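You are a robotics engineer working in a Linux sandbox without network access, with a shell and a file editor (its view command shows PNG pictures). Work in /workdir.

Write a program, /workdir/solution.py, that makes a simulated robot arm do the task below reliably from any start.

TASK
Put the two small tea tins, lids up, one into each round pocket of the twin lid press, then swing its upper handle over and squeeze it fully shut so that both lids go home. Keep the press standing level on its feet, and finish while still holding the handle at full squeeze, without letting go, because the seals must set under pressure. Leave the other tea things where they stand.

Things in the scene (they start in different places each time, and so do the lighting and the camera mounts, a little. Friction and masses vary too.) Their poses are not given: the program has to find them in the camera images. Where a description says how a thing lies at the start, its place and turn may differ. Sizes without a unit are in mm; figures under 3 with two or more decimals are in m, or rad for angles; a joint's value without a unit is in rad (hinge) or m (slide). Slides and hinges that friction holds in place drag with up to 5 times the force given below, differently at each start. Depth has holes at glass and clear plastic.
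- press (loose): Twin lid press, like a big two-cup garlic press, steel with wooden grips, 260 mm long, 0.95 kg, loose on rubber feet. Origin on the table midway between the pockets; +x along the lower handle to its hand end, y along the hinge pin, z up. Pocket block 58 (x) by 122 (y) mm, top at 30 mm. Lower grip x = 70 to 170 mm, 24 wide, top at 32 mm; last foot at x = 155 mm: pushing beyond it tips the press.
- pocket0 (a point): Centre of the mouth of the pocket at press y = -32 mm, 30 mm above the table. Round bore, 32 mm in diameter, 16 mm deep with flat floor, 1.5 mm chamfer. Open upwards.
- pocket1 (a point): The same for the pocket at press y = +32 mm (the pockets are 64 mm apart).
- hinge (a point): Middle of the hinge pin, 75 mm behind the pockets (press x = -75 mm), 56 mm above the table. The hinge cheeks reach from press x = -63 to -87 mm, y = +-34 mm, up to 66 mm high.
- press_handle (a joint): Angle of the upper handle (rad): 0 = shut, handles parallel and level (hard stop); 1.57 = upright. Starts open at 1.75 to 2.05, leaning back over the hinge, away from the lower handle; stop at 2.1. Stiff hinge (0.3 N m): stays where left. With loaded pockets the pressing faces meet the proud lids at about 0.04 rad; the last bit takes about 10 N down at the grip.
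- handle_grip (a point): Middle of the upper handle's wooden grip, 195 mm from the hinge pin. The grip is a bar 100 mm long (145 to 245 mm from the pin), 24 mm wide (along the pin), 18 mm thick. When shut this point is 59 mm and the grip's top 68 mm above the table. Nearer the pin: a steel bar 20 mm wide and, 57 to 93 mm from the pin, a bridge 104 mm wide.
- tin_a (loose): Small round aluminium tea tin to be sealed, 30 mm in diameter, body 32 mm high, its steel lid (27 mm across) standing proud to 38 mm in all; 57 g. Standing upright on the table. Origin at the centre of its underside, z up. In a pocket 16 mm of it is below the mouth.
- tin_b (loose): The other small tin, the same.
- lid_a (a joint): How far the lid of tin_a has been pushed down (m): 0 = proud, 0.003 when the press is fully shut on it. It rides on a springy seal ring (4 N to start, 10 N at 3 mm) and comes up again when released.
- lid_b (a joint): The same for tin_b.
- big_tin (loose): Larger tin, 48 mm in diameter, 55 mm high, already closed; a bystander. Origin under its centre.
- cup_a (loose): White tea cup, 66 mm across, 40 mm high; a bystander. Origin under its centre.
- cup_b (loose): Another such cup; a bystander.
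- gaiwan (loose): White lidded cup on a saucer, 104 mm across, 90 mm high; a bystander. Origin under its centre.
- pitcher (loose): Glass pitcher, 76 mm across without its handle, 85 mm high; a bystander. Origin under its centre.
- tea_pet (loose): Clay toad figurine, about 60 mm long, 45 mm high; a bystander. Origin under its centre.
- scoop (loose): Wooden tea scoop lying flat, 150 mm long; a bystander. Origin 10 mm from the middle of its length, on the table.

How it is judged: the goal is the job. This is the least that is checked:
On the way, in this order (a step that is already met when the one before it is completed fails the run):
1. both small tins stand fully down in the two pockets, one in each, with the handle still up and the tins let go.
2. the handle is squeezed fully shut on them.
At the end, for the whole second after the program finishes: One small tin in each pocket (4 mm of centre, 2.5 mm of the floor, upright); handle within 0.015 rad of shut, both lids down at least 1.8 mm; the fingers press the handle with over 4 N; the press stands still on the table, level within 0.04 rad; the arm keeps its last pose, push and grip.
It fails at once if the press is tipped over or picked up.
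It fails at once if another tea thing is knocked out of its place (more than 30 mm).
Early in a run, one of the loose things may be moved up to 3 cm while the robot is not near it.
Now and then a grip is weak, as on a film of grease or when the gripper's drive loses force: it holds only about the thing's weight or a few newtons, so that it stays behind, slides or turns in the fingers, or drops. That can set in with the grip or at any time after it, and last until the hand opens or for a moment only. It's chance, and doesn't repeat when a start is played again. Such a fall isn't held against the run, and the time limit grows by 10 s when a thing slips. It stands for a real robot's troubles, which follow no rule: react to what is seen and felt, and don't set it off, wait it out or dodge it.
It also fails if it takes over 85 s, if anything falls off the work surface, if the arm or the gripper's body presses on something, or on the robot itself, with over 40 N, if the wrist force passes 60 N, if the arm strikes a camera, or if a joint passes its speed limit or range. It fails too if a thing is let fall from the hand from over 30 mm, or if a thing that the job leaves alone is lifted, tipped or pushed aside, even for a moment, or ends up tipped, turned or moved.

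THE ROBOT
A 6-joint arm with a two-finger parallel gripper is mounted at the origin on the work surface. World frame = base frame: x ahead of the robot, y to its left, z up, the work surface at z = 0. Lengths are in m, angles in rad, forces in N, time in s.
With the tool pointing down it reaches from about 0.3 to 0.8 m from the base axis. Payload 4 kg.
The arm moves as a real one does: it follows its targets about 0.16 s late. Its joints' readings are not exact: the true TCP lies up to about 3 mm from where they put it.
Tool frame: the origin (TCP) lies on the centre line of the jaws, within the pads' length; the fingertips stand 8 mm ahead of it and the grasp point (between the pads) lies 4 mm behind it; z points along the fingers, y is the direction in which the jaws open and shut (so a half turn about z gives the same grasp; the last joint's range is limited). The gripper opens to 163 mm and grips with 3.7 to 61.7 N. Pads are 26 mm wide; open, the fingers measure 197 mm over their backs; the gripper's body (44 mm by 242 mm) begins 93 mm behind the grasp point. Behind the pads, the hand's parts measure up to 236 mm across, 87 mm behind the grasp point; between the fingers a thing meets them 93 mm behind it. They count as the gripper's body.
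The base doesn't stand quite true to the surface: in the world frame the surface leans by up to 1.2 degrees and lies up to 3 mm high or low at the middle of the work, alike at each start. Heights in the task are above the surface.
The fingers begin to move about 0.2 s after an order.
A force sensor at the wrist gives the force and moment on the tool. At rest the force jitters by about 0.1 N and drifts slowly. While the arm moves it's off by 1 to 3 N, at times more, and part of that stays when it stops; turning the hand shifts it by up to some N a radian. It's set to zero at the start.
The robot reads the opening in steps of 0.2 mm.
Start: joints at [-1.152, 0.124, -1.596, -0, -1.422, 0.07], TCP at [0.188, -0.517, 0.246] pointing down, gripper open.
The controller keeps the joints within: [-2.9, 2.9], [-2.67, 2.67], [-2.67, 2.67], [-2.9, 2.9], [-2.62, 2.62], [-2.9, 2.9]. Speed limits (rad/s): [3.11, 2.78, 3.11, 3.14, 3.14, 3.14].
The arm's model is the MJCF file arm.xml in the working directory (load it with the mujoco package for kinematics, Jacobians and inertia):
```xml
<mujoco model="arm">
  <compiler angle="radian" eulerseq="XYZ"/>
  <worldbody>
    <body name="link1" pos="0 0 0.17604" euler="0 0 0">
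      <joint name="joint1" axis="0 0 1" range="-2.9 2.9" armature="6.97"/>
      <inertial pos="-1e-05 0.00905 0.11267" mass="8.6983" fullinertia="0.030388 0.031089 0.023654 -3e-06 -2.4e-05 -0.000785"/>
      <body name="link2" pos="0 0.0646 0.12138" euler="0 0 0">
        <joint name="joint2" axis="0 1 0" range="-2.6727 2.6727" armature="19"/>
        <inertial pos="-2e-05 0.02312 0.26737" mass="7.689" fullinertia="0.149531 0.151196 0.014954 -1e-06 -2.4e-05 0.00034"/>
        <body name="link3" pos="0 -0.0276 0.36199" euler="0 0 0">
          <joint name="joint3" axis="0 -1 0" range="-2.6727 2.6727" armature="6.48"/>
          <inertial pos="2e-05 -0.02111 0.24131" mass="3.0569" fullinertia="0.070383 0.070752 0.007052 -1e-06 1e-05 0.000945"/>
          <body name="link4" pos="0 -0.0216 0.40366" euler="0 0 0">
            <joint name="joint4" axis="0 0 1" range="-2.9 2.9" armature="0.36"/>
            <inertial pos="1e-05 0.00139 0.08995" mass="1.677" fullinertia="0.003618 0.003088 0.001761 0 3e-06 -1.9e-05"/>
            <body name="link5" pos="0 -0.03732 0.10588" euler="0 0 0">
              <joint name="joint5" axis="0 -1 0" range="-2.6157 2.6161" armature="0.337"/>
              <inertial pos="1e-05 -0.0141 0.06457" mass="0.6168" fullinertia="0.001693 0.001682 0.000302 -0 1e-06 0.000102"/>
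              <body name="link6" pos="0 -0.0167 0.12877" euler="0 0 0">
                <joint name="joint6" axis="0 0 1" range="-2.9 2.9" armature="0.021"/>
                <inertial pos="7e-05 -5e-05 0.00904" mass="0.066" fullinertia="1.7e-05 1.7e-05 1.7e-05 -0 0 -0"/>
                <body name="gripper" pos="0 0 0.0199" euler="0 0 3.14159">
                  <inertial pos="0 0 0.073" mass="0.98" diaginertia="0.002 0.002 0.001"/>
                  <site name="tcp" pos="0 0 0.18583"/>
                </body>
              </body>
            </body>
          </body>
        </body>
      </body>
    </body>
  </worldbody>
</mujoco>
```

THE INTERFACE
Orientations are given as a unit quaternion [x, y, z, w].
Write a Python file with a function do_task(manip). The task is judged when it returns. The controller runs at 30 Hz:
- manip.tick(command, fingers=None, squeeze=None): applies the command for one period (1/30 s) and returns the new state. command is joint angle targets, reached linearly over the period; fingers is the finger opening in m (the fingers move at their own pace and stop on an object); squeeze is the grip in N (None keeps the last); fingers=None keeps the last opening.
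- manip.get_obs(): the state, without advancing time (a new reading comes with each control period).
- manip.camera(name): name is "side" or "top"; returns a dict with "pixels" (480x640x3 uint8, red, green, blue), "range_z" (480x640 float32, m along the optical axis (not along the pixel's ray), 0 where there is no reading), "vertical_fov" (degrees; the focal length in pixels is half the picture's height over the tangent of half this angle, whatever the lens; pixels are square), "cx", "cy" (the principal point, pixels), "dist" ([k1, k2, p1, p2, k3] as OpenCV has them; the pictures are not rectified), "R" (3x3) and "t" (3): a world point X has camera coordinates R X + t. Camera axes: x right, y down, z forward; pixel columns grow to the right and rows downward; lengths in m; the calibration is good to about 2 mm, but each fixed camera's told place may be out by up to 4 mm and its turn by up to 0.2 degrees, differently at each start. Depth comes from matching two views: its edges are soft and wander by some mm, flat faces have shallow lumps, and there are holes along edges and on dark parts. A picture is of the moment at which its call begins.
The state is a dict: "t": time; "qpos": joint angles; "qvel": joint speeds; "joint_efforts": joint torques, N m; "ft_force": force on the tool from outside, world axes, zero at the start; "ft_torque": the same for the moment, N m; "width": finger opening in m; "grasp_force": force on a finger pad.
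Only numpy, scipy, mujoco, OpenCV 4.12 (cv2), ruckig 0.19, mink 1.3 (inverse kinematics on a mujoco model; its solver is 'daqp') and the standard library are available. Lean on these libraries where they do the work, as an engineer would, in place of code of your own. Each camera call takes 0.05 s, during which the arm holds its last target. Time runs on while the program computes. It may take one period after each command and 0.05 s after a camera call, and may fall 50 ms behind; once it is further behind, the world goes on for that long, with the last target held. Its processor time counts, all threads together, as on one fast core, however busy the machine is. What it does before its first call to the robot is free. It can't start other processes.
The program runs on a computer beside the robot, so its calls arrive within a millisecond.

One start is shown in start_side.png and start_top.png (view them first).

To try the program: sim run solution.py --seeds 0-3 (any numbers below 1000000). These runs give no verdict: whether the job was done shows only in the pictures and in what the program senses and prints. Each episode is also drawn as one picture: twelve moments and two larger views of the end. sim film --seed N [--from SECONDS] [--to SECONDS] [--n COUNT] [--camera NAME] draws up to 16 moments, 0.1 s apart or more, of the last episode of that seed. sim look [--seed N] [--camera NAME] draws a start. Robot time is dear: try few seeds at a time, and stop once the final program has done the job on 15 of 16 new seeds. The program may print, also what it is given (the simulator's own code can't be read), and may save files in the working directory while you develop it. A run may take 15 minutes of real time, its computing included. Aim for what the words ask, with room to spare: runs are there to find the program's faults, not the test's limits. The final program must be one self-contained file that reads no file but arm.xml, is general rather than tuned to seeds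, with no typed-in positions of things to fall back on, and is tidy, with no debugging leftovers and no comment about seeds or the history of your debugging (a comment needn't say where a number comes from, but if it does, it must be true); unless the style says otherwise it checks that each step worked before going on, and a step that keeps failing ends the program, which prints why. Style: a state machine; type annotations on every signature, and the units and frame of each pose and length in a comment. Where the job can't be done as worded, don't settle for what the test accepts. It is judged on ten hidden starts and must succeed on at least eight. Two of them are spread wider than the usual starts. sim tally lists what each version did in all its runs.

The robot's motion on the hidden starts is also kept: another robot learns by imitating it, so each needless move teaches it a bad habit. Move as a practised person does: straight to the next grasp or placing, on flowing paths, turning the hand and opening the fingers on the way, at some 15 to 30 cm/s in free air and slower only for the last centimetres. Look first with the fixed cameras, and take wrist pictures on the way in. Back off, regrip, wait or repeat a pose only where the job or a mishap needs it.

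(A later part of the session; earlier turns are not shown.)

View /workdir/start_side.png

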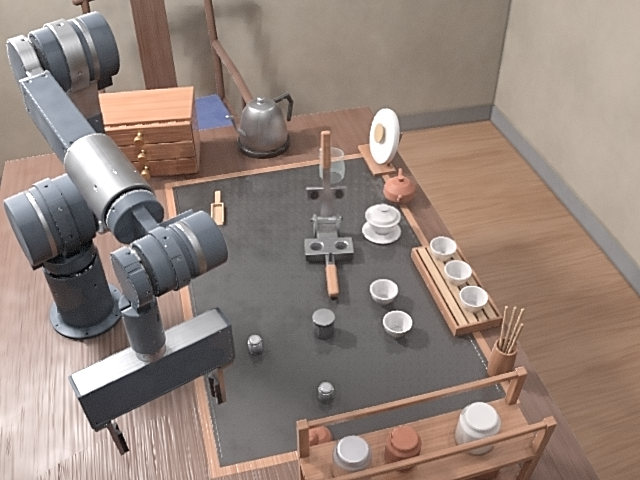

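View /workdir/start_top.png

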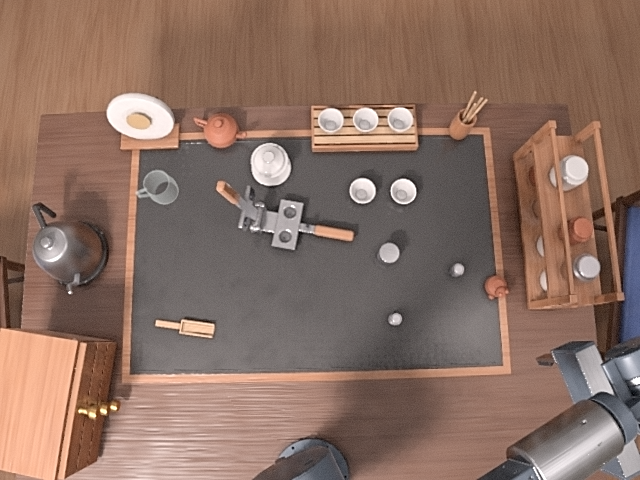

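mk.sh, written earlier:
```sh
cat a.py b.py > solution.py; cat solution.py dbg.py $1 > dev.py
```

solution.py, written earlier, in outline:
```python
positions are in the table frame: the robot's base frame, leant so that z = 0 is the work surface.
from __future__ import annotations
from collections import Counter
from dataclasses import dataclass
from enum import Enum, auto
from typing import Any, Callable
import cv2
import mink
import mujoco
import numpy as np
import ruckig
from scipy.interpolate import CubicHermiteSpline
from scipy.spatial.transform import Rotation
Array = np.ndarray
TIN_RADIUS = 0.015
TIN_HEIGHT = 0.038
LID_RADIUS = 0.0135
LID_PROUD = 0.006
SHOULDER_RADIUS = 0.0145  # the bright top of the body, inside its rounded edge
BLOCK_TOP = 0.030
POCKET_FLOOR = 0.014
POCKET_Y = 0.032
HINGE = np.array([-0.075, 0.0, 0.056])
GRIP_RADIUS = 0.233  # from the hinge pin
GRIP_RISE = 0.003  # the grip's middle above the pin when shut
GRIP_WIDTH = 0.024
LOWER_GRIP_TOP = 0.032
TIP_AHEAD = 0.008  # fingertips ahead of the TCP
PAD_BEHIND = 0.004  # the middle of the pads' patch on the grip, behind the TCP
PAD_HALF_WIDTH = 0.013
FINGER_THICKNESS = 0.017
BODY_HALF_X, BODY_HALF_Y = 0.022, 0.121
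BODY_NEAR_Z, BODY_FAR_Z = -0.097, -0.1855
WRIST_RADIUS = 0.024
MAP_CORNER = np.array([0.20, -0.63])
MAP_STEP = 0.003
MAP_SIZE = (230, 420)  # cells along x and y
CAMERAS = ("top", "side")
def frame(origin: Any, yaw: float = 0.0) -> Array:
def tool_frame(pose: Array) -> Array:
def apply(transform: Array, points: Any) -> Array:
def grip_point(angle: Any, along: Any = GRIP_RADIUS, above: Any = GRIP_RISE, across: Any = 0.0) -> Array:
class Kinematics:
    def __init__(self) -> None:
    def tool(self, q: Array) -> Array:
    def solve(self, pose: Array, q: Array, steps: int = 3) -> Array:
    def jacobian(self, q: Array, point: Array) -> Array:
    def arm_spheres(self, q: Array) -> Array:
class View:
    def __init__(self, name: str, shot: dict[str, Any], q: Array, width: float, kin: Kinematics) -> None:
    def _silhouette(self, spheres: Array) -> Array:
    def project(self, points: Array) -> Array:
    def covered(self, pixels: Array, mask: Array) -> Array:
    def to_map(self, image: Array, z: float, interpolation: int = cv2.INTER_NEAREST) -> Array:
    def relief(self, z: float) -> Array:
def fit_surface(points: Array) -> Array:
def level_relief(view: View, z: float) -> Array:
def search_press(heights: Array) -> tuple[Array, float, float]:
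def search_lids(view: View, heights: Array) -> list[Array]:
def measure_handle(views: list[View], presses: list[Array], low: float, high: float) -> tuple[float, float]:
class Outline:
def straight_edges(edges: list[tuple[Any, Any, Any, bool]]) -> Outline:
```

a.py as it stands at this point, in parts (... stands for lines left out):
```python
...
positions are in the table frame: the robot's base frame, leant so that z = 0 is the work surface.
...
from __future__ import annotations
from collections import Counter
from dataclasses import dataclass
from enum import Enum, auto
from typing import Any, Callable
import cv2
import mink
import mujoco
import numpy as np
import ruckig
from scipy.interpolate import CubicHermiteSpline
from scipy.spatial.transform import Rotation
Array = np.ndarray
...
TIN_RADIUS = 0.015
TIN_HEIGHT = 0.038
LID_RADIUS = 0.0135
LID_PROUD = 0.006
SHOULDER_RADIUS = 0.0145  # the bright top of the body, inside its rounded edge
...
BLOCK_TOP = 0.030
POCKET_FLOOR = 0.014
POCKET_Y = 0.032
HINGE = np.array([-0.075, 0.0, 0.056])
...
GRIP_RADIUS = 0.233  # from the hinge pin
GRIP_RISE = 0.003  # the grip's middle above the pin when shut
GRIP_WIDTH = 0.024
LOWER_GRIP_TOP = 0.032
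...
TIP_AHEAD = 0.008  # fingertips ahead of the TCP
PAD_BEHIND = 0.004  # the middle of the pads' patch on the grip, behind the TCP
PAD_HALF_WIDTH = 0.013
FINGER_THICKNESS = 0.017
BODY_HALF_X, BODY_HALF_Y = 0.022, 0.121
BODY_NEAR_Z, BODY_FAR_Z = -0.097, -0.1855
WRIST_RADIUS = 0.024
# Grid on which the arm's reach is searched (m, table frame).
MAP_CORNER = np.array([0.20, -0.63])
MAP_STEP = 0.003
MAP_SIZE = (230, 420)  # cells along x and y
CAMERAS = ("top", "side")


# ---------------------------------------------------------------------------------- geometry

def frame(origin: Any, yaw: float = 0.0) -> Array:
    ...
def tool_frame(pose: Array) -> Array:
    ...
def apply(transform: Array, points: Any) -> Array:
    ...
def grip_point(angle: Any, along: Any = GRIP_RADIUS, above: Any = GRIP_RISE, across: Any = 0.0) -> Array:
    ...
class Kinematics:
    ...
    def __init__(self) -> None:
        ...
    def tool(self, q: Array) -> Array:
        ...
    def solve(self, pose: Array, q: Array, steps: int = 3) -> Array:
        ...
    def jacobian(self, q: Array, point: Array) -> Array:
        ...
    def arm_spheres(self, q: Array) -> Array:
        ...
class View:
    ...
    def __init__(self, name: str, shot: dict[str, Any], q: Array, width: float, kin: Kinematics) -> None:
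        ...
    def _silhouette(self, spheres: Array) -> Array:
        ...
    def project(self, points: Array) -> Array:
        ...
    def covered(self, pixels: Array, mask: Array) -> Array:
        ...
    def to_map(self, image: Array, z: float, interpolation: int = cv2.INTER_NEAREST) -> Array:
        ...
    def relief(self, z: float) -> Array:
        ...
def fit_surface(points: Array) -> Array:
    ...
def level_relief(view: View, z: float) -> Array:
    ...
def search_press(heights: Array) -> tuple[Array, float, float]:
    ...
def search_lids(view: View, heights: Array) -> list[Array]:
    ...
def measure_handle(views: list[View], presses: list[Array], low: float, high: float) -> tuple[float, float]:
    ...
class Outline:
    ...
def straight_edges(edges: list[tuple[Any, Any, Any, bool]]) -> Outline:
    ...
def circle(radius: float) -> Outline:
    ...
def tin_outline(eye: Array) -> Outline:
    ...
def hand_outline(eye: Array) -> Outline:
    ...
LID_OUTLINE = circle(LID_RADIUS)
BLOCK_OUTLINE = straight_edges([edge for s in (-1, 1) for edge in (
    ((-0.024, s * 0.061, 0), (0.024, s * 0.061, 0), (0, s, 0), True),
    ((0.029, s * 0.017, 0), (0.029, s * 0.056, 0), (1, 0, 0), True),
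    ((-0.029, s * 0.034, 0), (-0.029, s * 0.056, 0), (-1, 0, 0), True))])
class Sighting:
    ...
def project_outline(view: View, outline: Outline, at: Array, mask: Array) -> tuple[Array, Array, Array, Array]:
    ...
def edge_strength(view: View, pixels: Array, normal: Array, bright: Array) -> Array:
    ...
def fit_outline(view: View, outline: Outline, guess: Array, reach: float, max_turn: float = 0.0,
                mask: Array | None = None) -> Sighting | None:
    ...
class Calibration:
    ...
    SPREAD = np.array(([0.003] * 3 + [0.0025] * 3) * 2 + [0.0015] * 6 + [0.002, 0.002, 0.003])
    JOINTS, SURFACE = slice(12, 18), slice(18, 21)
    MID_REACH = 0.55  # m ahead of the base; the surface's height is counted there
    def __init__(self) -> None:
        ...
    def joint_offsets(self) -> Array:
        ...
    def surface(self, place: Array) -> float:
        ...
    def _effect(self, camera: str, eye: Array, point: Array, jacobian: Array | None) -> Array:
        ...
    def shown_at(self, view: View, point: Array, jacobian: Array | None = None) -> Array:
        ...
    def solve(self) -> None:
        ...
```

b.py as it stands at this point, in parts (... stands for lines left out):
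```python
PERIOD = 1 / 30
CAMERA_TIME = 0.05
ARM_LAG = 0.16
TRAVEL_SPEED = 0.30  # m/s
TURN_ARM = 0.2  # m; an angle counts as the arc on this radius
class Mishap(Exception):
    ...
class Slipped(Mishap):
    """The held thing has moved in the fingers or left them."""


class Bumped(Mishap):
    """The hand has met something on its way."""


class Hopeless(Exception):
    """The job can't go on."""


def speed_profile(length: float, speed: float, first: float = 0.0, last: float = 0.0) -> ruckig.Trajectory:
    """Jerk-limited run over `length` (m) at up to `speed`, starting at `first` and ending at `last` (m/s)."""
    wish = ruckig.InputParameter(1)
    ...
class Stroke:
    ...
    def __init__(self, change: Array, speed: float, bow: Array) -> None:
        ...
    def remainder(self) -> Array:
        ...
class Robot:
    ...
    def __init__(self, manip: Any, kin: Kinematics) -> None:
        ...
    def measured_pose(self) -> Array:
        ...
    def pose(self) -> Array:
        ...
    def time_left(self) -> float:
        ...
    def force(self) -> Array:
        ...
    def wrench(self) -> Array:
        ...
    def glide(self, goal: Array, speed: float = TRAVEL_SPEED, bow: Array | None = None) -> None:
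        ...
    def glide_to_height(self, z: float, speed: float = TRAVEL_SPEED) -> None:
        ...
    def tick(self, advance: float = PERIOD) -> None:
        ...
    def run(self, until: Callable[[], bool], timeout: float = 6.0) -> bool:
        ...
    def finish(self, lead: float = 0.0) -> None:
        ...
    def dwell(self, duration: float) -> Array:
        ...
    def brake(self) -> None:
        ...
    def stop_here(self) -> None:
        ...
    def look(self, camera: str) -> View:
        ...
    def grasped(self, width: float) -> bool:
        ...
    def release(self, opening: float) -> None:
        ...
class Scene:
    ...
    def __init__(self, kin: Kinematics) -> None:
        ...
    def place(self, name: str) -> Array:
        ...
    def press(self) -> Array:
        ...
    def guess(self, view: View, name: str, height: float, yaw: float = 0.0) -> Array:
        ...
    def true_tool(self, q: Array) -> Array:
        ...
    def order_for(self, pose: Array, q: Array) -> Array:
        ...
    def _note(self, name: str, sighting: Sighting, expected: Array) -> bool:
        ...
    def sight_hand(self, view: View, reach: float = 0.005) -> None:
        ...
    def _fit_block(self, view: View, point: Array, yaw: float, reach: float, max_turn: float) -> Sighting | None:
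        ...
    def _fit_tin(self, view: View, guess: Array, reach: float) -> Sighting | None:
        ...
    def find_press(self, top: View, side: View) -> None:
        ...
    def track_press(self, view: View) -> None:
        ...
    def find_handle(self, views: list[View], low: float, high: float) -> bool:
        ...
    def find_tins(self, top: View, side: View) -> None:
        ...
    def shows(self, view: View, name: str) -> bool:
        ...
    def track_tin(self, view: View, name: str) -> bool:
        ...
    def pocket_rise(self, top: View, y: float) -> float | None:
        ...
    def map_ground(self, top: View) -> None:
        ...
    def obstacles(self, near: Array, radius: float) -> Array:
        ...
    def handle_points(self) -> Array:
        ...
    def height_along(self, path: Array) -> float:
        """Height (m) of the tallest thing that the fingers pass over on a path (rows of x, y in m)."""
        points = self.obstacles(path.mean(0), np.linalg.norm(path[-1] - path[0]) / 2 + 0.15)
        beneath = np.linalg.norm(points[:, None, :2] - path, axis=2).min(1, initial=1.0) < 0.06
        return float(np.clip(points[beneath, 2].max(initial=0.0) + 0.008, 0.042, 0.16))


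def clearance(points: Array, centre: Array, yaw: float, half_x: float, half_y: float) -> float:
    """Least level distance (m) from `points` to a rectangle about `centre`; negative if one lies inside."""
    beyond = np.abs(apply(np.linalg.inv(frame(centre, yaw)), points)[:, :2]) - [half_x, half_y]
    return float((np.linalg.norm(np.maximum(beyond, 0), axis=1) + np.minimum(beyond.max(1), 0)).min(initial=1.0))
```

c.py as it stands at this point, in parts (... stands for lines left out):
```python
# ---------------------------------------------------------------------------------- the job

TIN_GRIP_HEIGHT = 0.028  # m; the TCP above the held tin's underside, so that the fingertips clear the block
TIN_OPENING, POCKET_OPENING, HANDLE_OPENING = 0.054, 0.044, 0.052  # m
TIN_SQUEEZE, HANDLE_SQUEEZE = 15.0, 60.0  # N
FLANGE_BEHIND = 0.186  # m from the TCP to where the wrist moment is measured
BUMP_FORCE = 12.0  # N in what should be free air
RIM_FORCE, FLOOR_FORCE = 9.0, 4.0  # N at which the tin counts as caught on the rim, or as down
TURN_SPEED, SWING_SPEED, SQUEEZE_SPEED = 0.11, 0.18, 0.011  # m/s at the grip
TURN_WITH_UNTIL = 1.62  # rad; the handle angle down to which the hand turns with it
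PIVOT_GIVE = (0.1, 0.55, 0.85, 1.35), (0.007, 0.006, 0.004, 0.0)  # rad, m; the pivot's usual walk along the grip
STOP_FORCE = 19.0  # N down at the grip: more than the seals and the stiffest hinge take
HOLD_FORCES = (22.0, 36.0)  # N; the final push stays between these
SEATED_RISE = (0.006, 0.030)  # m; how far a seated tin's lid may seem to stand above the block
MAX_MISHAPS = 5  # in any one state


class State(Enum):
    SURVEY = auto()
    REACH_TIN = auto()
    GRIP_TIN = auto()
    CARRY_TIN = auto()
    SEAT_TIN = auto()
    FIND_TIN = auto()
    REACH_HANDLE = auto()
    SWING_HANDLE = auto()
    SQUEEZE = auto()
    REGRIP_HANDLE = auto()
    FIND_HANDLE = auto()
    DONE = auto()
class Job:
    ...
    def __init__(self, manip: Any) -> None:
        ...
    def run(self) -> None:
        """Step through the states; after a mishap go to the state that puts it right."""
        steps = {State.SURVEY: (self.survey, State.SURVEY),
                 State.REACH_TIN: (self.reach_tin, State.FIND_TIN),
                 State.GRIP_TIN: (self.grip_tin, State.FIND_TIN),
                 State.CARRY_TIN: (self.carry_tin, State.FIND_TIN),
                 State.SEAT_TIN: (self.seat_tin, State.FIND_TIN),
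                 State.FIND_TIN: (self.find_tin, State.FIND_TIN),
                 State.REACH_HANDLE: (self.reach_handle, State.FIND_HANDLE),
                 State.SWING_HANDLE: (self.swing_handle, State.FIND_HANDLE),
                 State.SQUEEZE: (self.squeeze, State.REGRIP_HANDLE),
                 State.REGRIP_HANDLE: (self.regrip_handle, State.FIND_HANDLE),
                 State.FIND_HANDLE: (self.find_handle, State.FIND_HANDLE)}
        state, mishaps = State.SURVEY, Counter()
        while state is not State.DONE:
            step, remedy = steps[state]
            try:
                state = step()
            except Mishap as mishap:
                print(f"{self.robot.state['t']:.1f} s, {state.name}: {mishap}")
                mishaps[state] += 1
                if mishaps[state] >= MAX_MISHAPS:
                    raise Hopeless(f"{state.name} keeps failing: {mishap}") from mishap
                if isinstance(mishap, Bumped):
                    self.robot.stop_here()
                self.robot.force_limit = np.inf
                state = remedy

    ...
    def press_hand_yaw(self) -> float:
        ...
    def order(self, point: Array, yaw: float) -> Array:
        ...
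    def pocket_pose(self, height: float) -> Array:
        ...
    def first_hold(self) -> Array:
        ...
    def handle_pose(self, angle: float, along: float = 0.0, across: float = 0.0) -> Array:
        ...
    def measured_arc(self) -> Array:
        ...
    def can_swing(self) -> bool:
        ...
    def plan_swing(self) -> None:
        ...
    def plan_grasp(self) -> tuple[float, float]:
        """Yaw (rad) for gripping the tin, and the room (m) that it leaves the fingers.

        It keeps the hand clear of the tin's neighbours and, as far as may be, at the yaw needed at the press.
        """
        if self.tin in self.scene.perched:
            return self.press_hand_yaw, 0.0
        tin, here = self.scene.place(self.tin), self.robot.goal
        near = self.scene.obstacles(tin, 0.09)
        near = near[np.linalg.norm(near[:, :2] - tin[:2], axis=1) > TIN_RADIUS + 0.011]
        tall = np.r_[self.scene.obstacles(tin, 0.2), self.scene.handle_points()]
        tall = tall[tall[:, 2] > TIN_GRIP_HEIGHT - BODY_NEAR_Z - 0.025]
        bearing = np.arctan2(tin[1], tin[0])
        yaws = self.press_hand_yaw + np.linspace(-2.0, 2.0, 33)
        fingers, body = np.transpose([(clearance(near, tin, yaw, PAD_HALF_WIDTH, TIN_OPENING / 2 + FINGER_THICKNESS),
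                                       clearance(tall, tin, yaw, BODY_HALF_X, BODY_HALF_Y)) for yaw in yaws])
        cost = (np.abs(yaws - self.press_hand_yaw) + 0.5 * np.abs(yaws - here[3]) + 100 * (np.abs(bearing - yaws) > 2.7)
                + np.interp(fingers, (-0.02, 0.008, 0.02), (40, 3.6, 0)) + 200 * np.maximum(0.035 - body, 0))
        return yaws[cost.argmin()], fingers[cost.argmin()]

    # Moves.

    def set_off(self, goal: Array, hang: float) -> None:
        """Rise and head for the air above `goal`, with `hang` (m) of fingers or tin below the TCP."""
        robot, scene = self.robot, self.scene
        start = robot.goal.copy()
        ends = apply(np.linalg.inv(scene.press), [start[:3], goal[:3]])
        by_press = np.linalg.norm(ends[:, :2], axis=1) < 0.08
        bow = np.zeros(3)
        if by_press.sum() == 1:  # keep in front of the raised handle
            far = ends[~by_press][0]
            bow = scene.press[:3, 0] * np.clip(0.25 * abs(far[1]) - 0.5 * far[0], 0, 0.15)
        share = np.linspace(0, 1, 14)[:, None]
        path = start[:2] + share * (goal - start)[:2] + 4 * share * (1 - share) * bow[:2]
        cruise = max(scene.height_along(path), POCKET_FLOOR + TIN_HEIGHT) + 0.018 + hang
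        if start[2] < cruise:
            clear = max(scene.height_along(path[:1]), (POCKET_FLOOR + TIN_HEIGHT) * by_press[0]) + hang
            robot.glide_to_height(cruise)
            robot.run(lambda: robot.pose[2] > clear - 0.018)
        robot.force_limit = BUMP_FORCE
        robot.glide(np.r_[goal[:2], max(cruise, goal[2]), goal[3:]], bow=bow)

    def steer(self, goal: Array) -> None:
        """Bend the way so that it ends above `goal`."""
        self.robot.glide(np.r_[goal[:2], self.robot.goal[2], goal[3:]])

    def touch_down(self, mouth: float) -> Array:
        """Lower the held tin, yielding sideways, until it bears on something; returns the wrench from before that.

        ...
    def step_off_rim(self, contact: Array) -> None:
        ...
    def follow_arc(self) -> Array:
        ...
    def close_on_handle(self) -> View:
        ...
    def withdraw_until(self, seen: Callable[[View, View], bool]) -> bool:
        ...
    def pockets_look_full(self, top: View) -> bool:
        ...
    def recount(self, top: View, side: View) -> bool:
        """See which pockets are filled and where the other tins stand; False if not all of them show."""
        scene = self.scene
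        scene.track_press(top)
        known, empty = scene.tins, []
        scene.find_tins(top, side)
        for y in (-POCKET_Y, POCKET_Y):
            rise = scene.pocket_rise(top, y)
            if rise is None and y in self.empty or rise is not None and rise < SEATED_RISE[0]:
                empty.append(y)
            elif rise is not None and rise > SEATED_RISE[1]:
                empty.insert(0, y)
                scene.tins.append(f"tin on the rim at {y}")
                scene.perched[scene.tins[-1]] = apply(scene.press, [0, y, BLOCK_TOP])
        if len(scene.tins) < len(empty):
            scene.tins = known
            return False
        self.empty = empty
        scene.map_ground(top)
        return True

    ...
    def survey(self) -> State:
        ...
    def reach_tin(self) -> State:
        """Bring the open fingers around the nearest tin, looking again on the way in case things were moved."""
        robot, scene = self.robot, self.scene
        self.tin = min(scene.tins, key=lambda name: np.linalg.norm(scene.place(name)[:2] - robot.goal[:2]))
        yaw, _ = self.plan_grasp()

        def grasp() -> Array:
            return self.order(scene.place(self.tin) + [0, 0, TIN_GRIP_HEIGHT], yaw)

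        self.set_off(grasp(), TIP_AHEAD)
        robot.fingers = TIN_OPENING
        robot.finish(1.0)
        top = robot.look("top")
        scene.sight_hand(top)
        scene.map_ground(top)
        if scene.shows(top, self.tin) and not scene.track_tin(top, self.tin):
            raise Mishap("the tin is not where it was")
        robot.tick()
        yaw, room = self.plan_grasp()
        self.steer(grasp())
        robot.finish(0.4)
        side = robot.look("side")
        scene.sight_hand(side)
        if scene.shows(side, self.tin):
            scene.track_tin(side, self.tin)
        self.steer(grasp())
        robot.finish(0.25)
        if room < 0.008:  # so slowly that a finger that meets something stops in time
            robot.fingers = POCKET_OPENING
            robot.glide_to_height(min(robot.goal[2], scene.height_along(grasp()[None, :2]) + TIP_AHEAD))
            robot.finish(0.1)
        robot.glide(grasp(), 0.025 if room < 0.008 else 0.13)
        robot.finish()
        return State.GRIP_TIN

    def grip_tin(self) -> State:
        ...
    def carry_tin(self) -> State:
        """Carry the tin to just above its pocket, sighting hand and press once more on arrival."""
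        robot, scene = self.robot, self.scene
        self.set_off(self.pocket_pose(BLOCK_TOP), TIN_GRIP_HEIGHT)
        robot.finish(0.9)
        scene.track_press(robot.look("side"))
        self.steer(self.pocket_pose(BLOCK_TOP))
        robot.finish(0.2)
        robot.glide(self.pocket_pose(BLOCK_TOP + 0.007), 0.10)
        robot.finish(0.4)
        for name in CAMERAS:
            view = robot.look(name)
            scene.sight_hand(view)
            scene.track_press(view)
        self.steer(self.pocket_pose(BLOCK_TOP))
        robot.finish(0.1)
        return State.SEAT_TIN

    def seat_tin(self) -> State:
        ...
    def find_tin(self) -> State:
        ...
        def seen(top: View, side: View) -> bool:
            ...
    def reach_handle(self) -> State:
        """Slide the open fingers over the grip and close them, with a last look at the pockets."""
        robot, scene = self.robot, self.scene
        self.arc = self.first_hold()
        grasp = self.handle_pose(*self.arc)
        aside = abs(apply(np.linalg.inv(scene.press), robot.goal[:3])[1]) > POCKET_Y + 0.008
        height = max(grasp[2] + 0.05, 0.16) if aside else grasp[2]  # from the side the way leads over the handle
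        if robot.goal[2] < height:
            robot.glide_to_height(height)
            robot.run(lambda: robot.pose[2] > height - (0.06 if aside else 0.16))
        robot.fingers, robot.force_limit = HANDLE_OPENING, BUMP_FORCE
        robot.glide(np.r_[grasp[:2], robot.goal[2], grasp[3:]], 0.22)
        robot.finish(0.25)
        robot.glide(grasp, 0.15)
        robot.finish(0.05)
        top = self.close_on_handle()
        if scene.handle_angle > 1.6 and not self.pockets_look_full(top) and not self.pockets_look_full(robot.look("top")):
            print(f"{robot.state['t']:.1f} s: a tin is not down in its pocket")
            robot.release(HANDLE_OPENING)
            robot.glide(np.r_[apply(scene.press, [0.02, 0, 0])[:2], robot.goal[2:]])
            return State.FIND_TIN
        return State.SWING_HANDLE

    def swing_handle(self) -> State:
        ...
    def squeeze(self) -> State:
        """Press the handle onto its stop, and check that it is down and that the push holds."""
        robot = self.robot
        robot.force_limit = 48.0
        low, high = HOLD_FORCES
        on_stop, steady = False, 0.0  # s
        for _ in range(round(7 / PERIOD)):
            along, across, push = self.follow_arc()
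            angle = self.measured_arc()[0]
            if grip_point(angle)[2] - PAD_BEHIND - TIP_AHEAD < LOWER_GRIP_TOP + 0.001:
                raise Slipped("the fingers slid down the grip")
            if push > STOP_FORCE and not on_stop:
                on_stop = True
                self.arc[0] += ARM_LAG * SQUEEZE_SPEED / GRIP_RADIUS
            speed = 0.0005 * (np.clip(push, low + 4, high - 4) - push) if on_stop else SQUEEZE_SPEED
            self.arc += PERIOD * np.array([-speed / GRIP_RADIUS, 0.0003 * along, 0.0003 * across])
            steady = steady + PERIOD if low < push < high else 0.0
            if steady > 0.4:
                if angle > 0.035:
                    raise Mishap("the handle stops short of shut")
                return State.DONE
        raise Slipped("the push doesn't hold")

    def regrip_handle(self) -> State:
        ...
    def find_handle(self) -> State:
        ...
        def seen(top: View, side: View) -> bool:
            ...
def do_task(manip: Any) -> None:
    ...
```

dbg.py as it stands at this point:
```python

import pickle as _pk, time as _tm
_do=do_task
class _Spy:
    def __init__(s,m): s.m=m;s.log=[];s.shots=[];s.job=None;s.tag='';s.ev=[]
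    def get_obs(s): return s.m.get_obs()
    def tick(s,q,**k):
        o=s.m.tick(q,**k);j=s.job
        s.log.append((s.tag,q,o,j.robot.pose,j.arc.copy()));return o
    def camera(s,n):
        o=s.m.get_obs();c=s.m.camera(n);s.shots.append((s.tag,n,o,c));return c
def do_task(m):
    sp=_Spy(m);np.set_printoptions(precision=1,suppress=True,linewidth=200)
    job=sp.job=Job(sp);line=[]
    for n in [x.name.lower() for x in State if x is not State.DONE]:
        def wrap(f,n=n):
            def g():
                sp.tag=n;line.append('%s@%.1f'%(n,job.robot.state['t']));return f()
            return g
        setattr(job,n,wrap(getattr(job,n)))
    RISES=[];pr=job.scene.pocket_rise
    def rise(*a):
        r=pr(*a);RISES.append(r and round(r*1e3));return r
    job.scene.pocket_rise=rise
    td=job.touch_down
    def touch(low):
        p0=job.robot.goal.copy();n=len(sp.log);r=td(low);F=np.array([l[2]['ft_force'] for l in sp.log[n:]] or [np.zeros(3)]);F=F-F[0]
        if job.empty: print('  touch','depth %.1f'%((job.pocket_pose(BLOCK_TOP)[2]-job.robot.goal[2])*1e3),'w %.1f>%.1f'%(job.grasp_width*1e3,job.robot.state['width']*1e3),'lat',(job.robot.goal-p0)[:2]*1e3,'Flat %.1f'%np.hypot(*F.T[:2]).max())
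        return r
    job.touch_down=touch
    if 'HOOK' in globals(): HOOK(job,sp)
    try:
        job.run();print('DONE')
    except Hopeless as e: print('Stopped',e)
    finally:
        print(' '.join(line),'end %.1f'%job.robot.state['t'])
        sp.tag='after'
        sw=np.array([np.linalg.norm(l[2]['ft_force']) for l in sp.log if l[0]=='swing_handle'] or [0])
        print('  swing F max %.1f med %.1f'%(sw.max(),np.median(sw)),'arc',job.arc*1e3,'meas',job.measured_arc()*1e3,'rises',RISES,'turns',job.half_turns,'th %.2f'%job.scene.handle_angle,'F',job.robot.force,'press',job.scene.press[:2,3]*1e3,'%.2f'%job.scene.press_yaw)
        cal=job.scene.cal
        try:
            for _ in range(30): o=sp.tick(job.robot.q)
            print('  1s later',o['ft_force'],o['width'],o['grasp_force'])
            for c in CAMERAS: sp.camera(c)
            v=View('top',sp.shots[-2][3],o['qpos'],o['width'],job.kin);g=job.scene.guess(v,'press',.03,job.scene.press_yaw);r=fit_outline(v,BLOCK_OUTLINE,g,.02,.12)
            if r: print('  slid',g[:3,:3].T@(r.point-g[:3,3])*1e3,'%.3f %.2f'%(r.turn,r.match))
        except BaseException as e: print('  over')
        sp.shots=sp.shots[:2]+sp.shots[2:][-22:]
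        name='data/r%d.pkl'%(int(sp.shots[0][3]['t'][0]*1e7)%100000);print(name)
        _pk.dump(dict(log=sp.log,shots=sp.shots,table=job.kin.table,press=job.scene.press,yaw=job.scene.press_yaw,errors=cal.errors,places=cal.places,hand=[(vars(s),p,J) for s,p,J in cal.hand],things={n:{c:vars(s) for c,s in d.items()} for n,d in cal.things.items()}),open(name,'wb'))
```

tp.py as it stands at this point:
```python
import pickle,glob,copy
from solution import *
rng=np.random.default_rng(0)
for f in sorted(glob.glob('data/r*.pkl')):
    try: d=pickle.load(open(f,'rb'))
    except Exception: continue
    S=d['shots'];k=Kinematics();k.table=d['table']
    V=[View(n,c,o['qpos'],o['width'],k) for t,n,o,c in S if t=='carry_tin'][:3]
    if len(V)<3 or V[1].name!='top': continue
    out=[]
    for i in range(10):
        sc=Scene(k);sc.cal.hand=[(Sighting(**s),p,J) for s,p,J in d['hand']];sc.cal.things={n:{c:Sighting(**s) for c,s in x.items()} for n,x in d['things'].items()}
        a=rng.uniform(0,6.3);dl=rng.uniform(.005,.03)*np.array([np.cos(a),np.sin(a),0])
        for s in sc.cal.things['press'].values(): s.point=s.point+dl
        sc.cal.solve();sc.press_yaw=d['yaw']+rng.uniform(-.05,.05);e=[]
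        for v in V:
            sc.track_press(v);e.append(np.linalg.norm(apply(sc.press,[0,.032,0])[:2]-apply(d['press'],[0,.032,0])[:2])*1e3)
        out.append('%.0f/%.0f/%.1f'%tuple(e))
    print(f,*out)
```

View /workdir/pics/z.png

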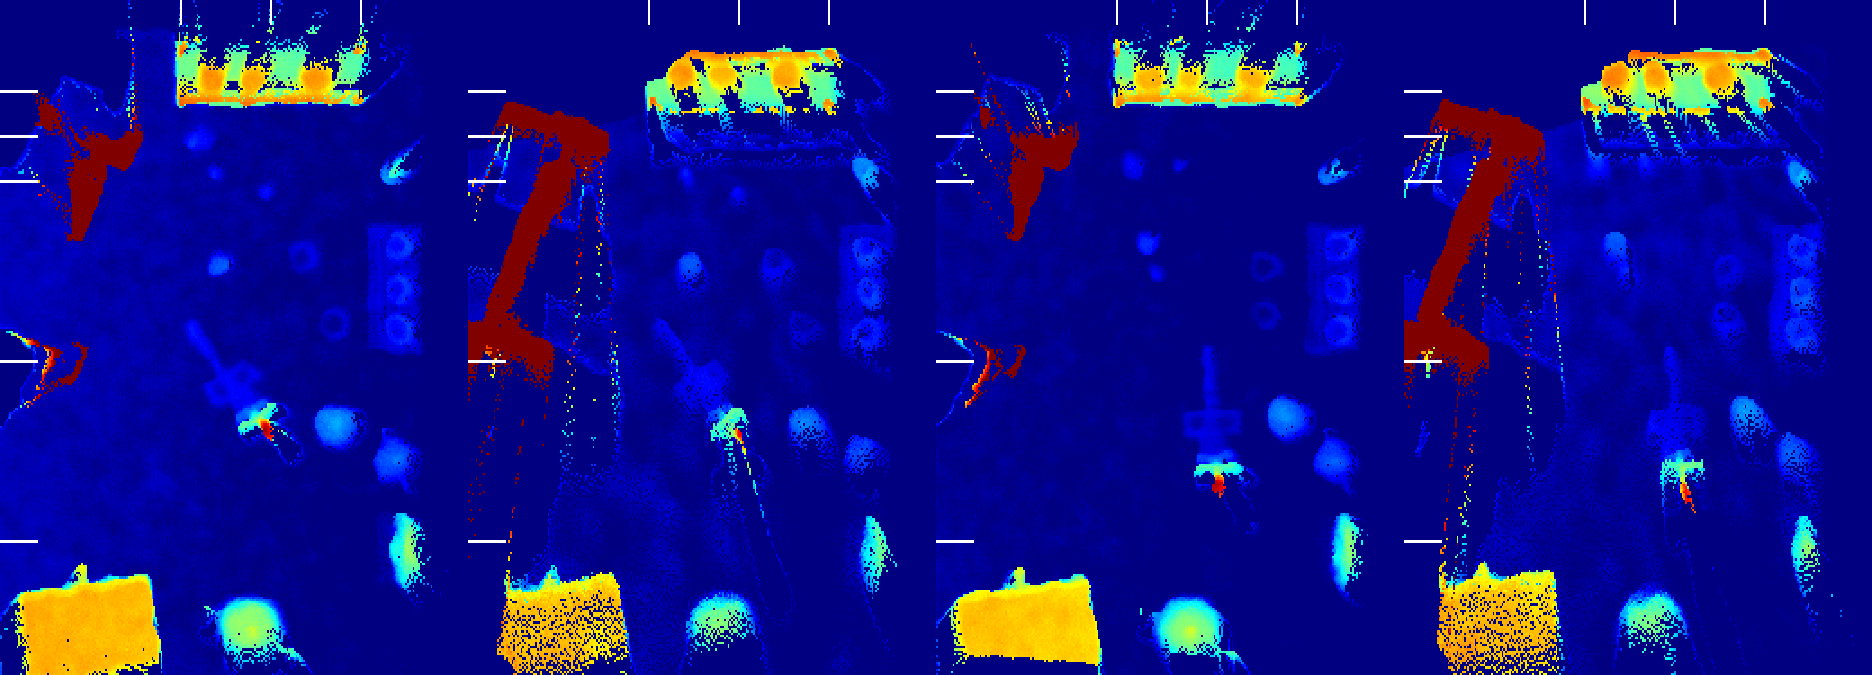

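```bash
cd /workdir && python - <<'E'
s=open('a.py').read()
s=s.replace("MAP_CORNER = np.array([0.20, -0.63])","MAP_CORNER = np.array([0.20, -0.72])").replace("MAP_SIZE = (230, 420)","MAP_SIZE = (230, 480)")
open('a.py','w').write(s)
s=open('b.py').read()
s=s.replace('''        return float(np.clip(points[beneath, 2].max(initial=0.0) + 0.008, 0.042, 0.16))
''','''        return float(np.clip(points[beneath, 2].max(initial=0.0) + 0.008, 0.042, 0.16))
''')
s=s.rstrip()+'''


def body_clearance(points: Array, pose: Array) -> float:
    """Least level distance (m) from the hand's body at `pose` to those of `points` that are tall enough to meet it."""
    return clearance(points[points[:, 2] > pose[2] - BODY_NEAR_Z - 0.025], pose[:3], pose[3], BODY_HALF_X, BODY_HALF_Y)


'''
open('b.py','w').write(s)
s=open('c.py').read()
s=s.replace("""        tall = np.r_[self.scene.obstacles(tin, 0.2), self.scene.handle_points()]
        tall = tall[tall[:, 2] > TIN_GRIP_HEIGHT - BODY_NEAR_Z - 0.025]
""","""        around = np.r_[self.scene.obstacles(tin, 0.2), self.scene.handle_points()]
""")
s=s.replace("""        fingers, body = np.transpose([(clearance(near, tin, yaw, PAD_HALF_WIDTH, TIN_OPENING / 2 + FINGER_THICKNESS),
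                                       clearance(tall, tin, yaw, BODY_HALF_X, BODY_HALF_Y)) for yaw in yaws])
""","""        span = TIN_OPENING / 2 + FINGER_THICKNESS
        fingers = np.array([clearance(near, tin, yaw, PAD_HALF_WIDTH, span) for yaw in yaws])
        body = np.array([body_clearance(around, np.r_[tin + [0, 0, TIN_GRIP_HEIGHT], yaw]) for yaw in yaws])
""")
s=s.replace("+ 200 * np.maximum(0.035 - body, 0))","\n                + np.interp(body, (-0.02, 0.015, 0.035), (60, 4, 0)))").replace("(40, 3.6, 0)) \n","(40, 3.6, 0))\n")
a=s.index("    def set_off");b=s.index("    def steer")
s=s[:a]+'''    def set_off(self, goal: Array, hang: float) -> None:
        """Rise and head for the air above `goal`, with `hang` (m) of fingers or tin below the TCP."""
        robot, scene = self.robot, self.scene
        start, least = robot.goal.copy(), POCKET_FLOOR + TIN_HEIGHT + CRUISE_MARGIN + hang
        ends = apply(np.linalg.inv(scene.press), [start[:3], goal[:3]])
        by_press = np.linalg.norm(ends[:, :2], axis=1) < 0.08
        bow = np.zeros(3)
        if by_press.sum() == 1:  # keep in front of the raised handle
            far = ends[~by_press][0]
            bow = scene.press[:3, 0] * np.clip(0.25 * abs(far[1]) - 0.5 * far[0], 0, 0.15)
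        end = np.r_[goal[:2], max(least, goal[2]), goal[3:]]
        bow = scene.clear_bow(start, end, bow)
        path = bowed_path(start, end, bow)[:, :2]
        cruise = max(scene.height_along(path) + CRUISE_MARGIN + hang, least)
        if start[2] < cruise:
            clear = max(scene.height_along(path[:1]), (POCKET_FLOOR + TIN_HEIGHT) * by_press[0]) + hang
            robot.glide_to_height(cruise)
            robot.run(lambda: robot.pose[2] > clear - CRUISE_MARGIN)
        robot.force_limit = BUMP_FORCE
        robot.glide(np.r_[goal[:2], max(cruise, goal[2]), goal[3:]], bow=bow)

'''+s[b:]
s=s.replace("TIN_GRIP_HEIGHT = 0.028 ","TIN_GRIP_HEIGHT = 0.0295 ")
s=s.replace("BUMP_FORCE = 12.0","CRUISE_MARGIN = 0.018  # m of air over the things on the way\nBUMP_FORCE = 12.0")
s=s.replace('scene.track_press(robot.look("side"))','scene.track_press(robot.look("top"))')
open('c.py','w').write(s)
s=open('b.py').read()
s=s.replace('''0.042, 0.16))

''','''0.042, 0.16))

    def clear_bow(self, start: Array, end: Array, bow: Array) -> Array:
        """`bow` (m), changed as little as lets the hand's body pass tall things between the poses `start` and `end`."""
        way = (end - start)[:2]
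        tall = self.obstacles((start + end) / 2, np.linalg.norm(way) / 2 + 0.25)
        tall = tall[tall[:, 2] > -BODY_NEAR_Z]
        sideways = np.array([way[1], -way[0], 0]) / max(np.linalg.norm(way), 0.15)
        best, least_cost = bow, np.inf
        for shift in (0.0, 0.03, -0.03, 0.06, -0.06, 0.1, -0.1):  # m
            if abs(shift) < least_cost:
                room = min(body_clearance(tall, pose) for pose in bowed_path(start, end, bow + shift * sideways)[2:-2])
                cost = abs(shift) + 10 * max(0.03 - room, 0)
                if cost < least_cost:
                    best, least_cost = bow + shift * sideways, cost
        return best


def bowed_path(start: Array, end: Array, bow: Array) -> Array:
    """Poses along a stroke from `start` to `end` that is bowed by `bow` (m)."""
    share = np.linspace(0, 1, 16)[:, None]
    return start + share * (end - start) + 4 * share * (1 - share) * np.r_[bow, 0, 0]

''',1)
open('b.py','w').write(s)
s=open('dbg.py').read()
s=s.replace("    td=job.touch_down","""    cb=job.scene.clear_bow
    def cbow(a,b,c):
        r=cb(a,b,c)
        if np.abs(r-c).max()>0: print('  bow',sp.tag,c*1e3,r*1e3)
        return r
    job.scene.clear_bow=cbow
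    td=job.touch_down""")
open('dbg.py','w').write(s)
E
sh mk.sh; cat > off.py <<'E'
import pickle,glob,time
from solution import *
np.set_printoptions(precision=0,suppress=True)
for f in sorted(glob.glob('data/r*.pkl')):
    try: d=pickle.load(open(f,'rb'))
    except Exception: continue
    s=d['shots']
    class M:
        def get_obs(_): return s[0][2]
        def camera(_,n): return [x[3] for x in s[:2] if x[1]==n][0]
    t=time.process_time();j=Job(M());j.survey();t=time.process_time()-t;sc=j.scene;out=[]
    for ht in (0,1):
      j.half_turns=ht
      for j.tin in sc.tins:
        y,room=j.plan_grasp();end=np.r_[sc.place(j.tin)[:2],.078,y,0];t1=time.process_time();b=sc.clear_bow(j.robot.goal,end,np.zeros(3));t1=time.process_time()-t1
        tall=sc.obstacles(end,.6);out.append('dy %.1f room %.0f bow %.0f clr %.0f (%.0fms)|'%(y-j.press_hand_yaw,room*1e3,np.linalg.norm(b)*1e3,1e3*min(body_clearance(tall,p) for p in bowed_path(j.robot.goal,end,b)),t1*1e3))
    print(f[6:11],'%.2f'%t,*out)
E
python off.py
```

```text
21364 0.24 dy 0.0 room 1000 bow 0 clr 118 (1ms)| dy 0.0 room 13 bow 0 clr 105 (1ms)| dy 0.0 room 1000 bow 30 clr 47 (2ms)| dy 0.0 room 13 bow 30 clr 43 (2ms)|
27870 0.23 dy 0.0 room 64 bow 0 clr 153 (1ms)| dy 0.1 room 14 bow 0 clr 97 (1ms)| dy 0.0 room 64 bow 0 clr 58 (1ms)| dy 0.0 room 13 bow 30 clr 35 (2ms)|
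3116. 0.23 dy 0.0 room 23 bow 0 clr 137 (1ms)| dy 0.0 room 55 bow 0 clr 91 (1ms)| dy 0.0 room 23 bow 0 clr 40 (1ms)| dy 0.0 room 55 bow 30 clr 33 (2ms)|
31554 0.24 dy 0.0 room 32 bow 0 clr 207 (1ms)| dy 0.0 room 36 bow 0 clr 76 (1ms)| dy 0.0 room 32 bow 0 clr 110 (1ms)| dy 0.0 room 36 bow 60 clr 38 (3ms)|
36572 0.23 dy 0.0 room 23 bow 0 clr 80 (1ms)| dy 0.0 room 24 bow 0 clr 145 (1ms)| dy -0.2 room 21 bow 30 clr 46 (2ms)| dy 0.0 room 24 bow 0 clr 113 (1ms)|
39577 0.24 dy 0.0 room 50 bow 0 clr 71 (1ms)| dy 0.0 room 1000 bow 0 clr 93 (1ms)| dy 0.0 room 50 bow 30 clr 27 (2ms)| dy 0.0 room 1000 bow 30 clr 36 (2ms)|
39617 0.23 dy -0.5 room 23 bow 0 clr 186 (1ms)| dy 0.0 room 47 bow 0 clr 134 (1ms)| dy -0.5 room 23 bow 0 clr 89 (1ms)| dy 0.0 room 47 bow 0 clr 37 (1ms)|
48483 0.23 dy 1.1 room 13 bow 0 clr 91 (1ms)| dy 0.0 room 1000 bow 0 clr 111 (1ms)| dy -2.0 room 13 bow 0 clr 90 (1ms)| dy 0.0 room 1000 bow 30 clr 43 (2ms)|
53837 0.23 dy 0.0 room 1000 bow 0 clr 116 (1ms)| dy 0.0 room 1000 bow 0 clr 193 (1ms)| dy 0.0 room 1000 bow 30 clr 45 (2ms)| dy 0.0 room 1000 bow 0 clr 122 (1ms)|
54414 0.23 dy 0.9 room 16 bow 0 clr 182 (1ms)| dy 0.9 room 17 bow 0 clr 128 (1ms)| dy -2.0 room 17 bow 0 clr 185 (1ms)| dy -2.0 room 17 bow 0 clr 104 (1ms)|
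76043 0.24 dy 0.0 room 1000 bow 0 clr 118 (1ms)| dy 0.0 room 36 bow 0 clr 169 (1ms)| dy 0.0 room 1000 bow 30 clr 50 (2ms)| dy 0.0 room 36 bow 0 clr 75 (1ms)|
77305 0.23 dy 0.0 room 1000 bow 0 clr 101 (1ms)| dy 0.0 room 52 bow 0 clr 131 (1ms)| dy 0.0 room 1000 bow 30 clr 32 (2ms)| dy 0.0 room 52 bow 0 clr 62 (1ms)|
91471 0.23 dy 1.1 room 12 bow 0 clr 149 (1ms)| dy 1.2 room 11 bow 0 clr 53 (1ms)| dy -2.0 room 12 bow 0 clr 149 (1ms)| dy -1.9 room 11 bow 0 clr 52 (1ms)|
```

```bash
cd /workdir && python - <<'E'
s=open('b.py').read()
s=s.replace('''class Hopeless(''','''class Unseated(Mishap):
    """A tin that was let go doesn't stand down in its pocket."""


class Hopeless(''')
open('b.py','w').write(s)
s=open('c.py').read()
s=s.replace("                state = remedy\n","                state = State.FIND_TIN if isinstance(mishap, Unseated) else remedy\n")
s=s.replace("""        if scene.handle_angle > 1.6 and not self.pockets_look_full(top) and not self.pockets_look_full(robot.look("top")):
            print(f"{robot.state['t']:.1f} s: a tin is not down in its pocket")
            robot.release(HANDLE_OPENING)
            robot.glide(np.r_[apply(scene.press, [0.02, 0, 0])[:2], robot.goal[2:]])
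            return State.FIND_TIN
""","""        if scene.handle_angle > 1.6 and not (self.pockets_look_full(top) or self.pockets_look_full(robot.look("top"))):
            robot.release(HANDLE_OPENING)
            robot.glide(np.r_[apply(scene.press, [0.02, 0, 0])[:2], robot.goal[2:]])
            robot.finish()
            raise Unseated("a tin is not down in its pocket")
""")
s=s.replace("SEATED_RISE = (0.006, 0.030)","SEATED_RISE = (0.002, 0.030)")
s=s.replace("""                scene.tins.append(f"tin on the rim at {y}")
                scene.perched[scene.tins[-1]] =""","""                scene.tins.insert(0, f"tin on the rim at {y}")
                scene.perched[scene.tins[0]] =""")
s=s.replace("""        self.tin = min(scene.tins, key=lambda name: np.linalg.norm(scene.place(name)[:2] - robot.goal[:2]))
""","""        self.tin = scene.tins[0]
        if self.tin not in scene.perched:
            self.tin = min(scene.tins, key=lambda name: np.linalg.norm(scene.place(name)[:2] - robot.goal[:2]))
""")
s=s.replace("""                    raise Mishap("the handle stops short of shut")
""","""                    raise Mishap("the handle stops short of shut")
                print(f"{robot.state['t']:.1f} s: holding the handle shut with {push:.0f} N")
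""")
open('c.py','w').write(s)
E
cat > hp.py <<'E'
def HOOK(job,sp):
    r=job.robot;st=dict(n=0,m=0);td=job.touch_down
    def touch(m):
        st['n']+=1
        if st['n']==1:
            r.glide(r.goal+[.004,.003,-.003,0,0]);r.finish();r.dwell(.3);r.fingers=.032;r.dwell(.4);r.fingers=0;r.least_width=0;r.fingers=.04
            raise Slipped('inject')
        return td(m)
    job.touch_down=touch
    pf=job.pockets_look_full
    def full(t):
        st['m']+=1;return pf(t) and st['m']>2
    job.pockets_look_full=full
E
sh mk.sh hp.py; sim run dev.py --seeds 14
```

```text
seed 14: ran (29.98 s, 0.27 s of it while the program computed)
  peaks (forces smoothed over 0.04 s; joint_speed as a share of its limit): {'wrist_N': 32.44, 'joint_speed': 0.61}
  printed:
    6.8 s, SEAT_TIN: inject
      touch depth 15.9 w 28.4>28.4 lat [0.  0.3] Flat 1.5
    19.9 s, REACH_HANDLE: a tin is not down in its pocket
    27.5 s: holding the handle shut with 32 N
    DONE
    survey@0.1 reach_tin@0.1 grip_tin@2.5 carry_tin@3.0 seat_tin@5.7 find_tin@6.8 reach_tin@9.7 grip_tin@11.9 carry_tin@12.3 seat_tin@14.7 reach_handle@16.3 find_tin@19.9 reach_handle@20.2 swing_handle@21.9 squeeze@25.2 end 27.5
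      swing F max 21.7 med 10.1 arc [-67.    7.5  -3.8] meas [-45.4   5.4   0.6] rises [None, None, None, None, None, None, None, 16, -14, 20, -16, 16, 15, 19, 19, 24, None, None, 15, 18] turns 0 th 1.95 F [-4.9 -1.  32.4] press [670.   35.2] -1.40
      1s later [-3.5 -1.3 31.4] 0.02343 59.951040744781494
      slid [-1.4  0.4  0. ] -0.000 0.92
    data/r56732.pkl
seed 14 drawn, picture: /workdir/pics/film_39_14.png
1 run
```

```bash
cd /workdir && python - <<'E'
import pickle,numpy as np
L=pickle.load(open('data/r56732.pkl','rb'))['log']
v=np.array([l[2]['qvel'] for l in L]);i=np.abs(v).max(1).argmax()
for l in L[i-12:i+6]: print(l[0],'%.2f'%l[2]['t'],l[1].round(2),l[2]['qvel'].round(1),l[3].round(3))
E
```

View /workdir/pics/film_39_14.png

```text
reach_tin 10.48 [-0.6   0.08 -1.83 -0.01 -1.25  1.1 ] [ 0.5  0.2 -0.1  0.   0.2  1.3] [ 3.88e-01 -3.22e-01  1.53e-01 -1.70e+00 -1.00e-03]
reach_tin 10.52 [-0.58  0.08 -1.83 -0.01 -1.24  1.15] [ 0.5  0.2 -0.   0.   0.2  1.3] [ 3.95e-01 -3.16e-01  1.49e-01 -1.73e+00 -1.00e-03]
reach_tin 10.55 [-0.57  0.09 -1.83 -0.01 -1.23  1.2 ] [ 0.5  0.2 -0.   0.   0.2  1.4] [ 4.030e-01 -3.100e-01  1.460e-01 -1.762e+00 -1.000e-03]
reach_tin 10.58 [-0.55  0.1  -1.83 -0.01 -1.23  1.25] [ 0.5  0.2 -0.   0.   0.2  1.4] [ 0.41  -0.304  0.142 -1.798 -0.   ]
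reach_tin 10.62 [-0.53  0.11 -1.82 -0.01 -1.22  1.31] [0.5 0.2 0.  0.  0.2 1.4] [ 0.417 -0.297  0.139 -1.839 -0.   ]
reach_tin 10.65 [-0.52  0.12 -1.82 -0.01 -1.21  1.37] [0.5 0.2 0.  0.  0.2 1.5] [ 0.424 -0.291  0.135 -1.883 -0.   ]
reach_tin 10.68 [-0.5   0.13 -1.82 -0.01 -1.21  1.44] [ 0.5  0.3 -0.  -0.   0.2  1.6] [ 0.431 -0.285  0.131 -1.931 -0.   ]
reach_tin 10.72 [-0.48  0.14 -1.81 -0.01 -1.2   1.5 ] [0.5 0.3 0.  0.  0.2 1.6] [ 0.438 -0.279  0.128 -1.981 -0.   ]
reach_tin 10.75 [-0.47  0.15 -1.81 -0.01 -1.19  1.57] [0.5 0.3 0.  0.  0.2 1.7] [ 0.445 -0.273  0.124 -2.031 -0.   ]
reach_tin 10.78 [-0.45  0.17 -1.8  -0.01 -1.19  1.64] [ 0.5  0.3  0.1 -0.   0.2  1.8] [ 0.452 -0.267  0.121 -2.082 -0.   ]
reach_tin 10.82 [-0.43  0.18 -1.8  -0.01 -1.18  1.7 ] [0.5 0.3 0.1 0.  0.2 1.9] [ 0.459 -0.261  0.117 -2.132 -0.   ]
reach_tin 10.85 [-0.42  0.19 -1.79 -0.01 -1.18  1.77] [0.5 0.3 0.1 0.  0.2 1.9] [ 0.466 -0.255  0.114 -2.181 -0.   ]
reach_tin 10.88 [-0.4   0.2  -1.78 -0.01 -1.17  1.83] [ 0.5  0.3  0.1 -0.   0.2  1.9] [ 0.473 -0.249  0.11  -2.225 -0.   ]
reach_tin 10.92 [-0.39  0.21 -1.78 -0.01 -1.17  1.88] [0.5 0.4 0.2 0.  0.2 1.9] [ 0.479 -0.244  0.107 -2.265 -0.   ]
reach_tin 10.95 [-0.37  0.23 -1.77 -0.01 -1.16  1.95] [0.5 0.4 0.2 0.  0.2 1.8] [ 0.488 -0.235  0.102 -2.319 -0.   ]
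reach_tin 11.03 [-0.35  0.25 -1.76 -0.01 -1.15  2.  ] [0.4 0.4 0.2 0.  0.2 1.4] [ 0.496 -0.229  0.098 -2.354 -0.   ]
reach_tin 11.07 [-0.35  0.25 -1.75 -0.01 -1.15  2.02] [0.4 0.3 0.2 0.  0.1 1.3] [ 0.499 -0.226  0.097 -2.368 -0.   ]
reach_tin 11.10 [-0.34  0.26 -1.75 -0.01 -1.15  2.04] [0.3 0.3 0.2 0.  0.1 1.2] [ 0.502 -0.224  0.095 -2.378 -0.   ]
```

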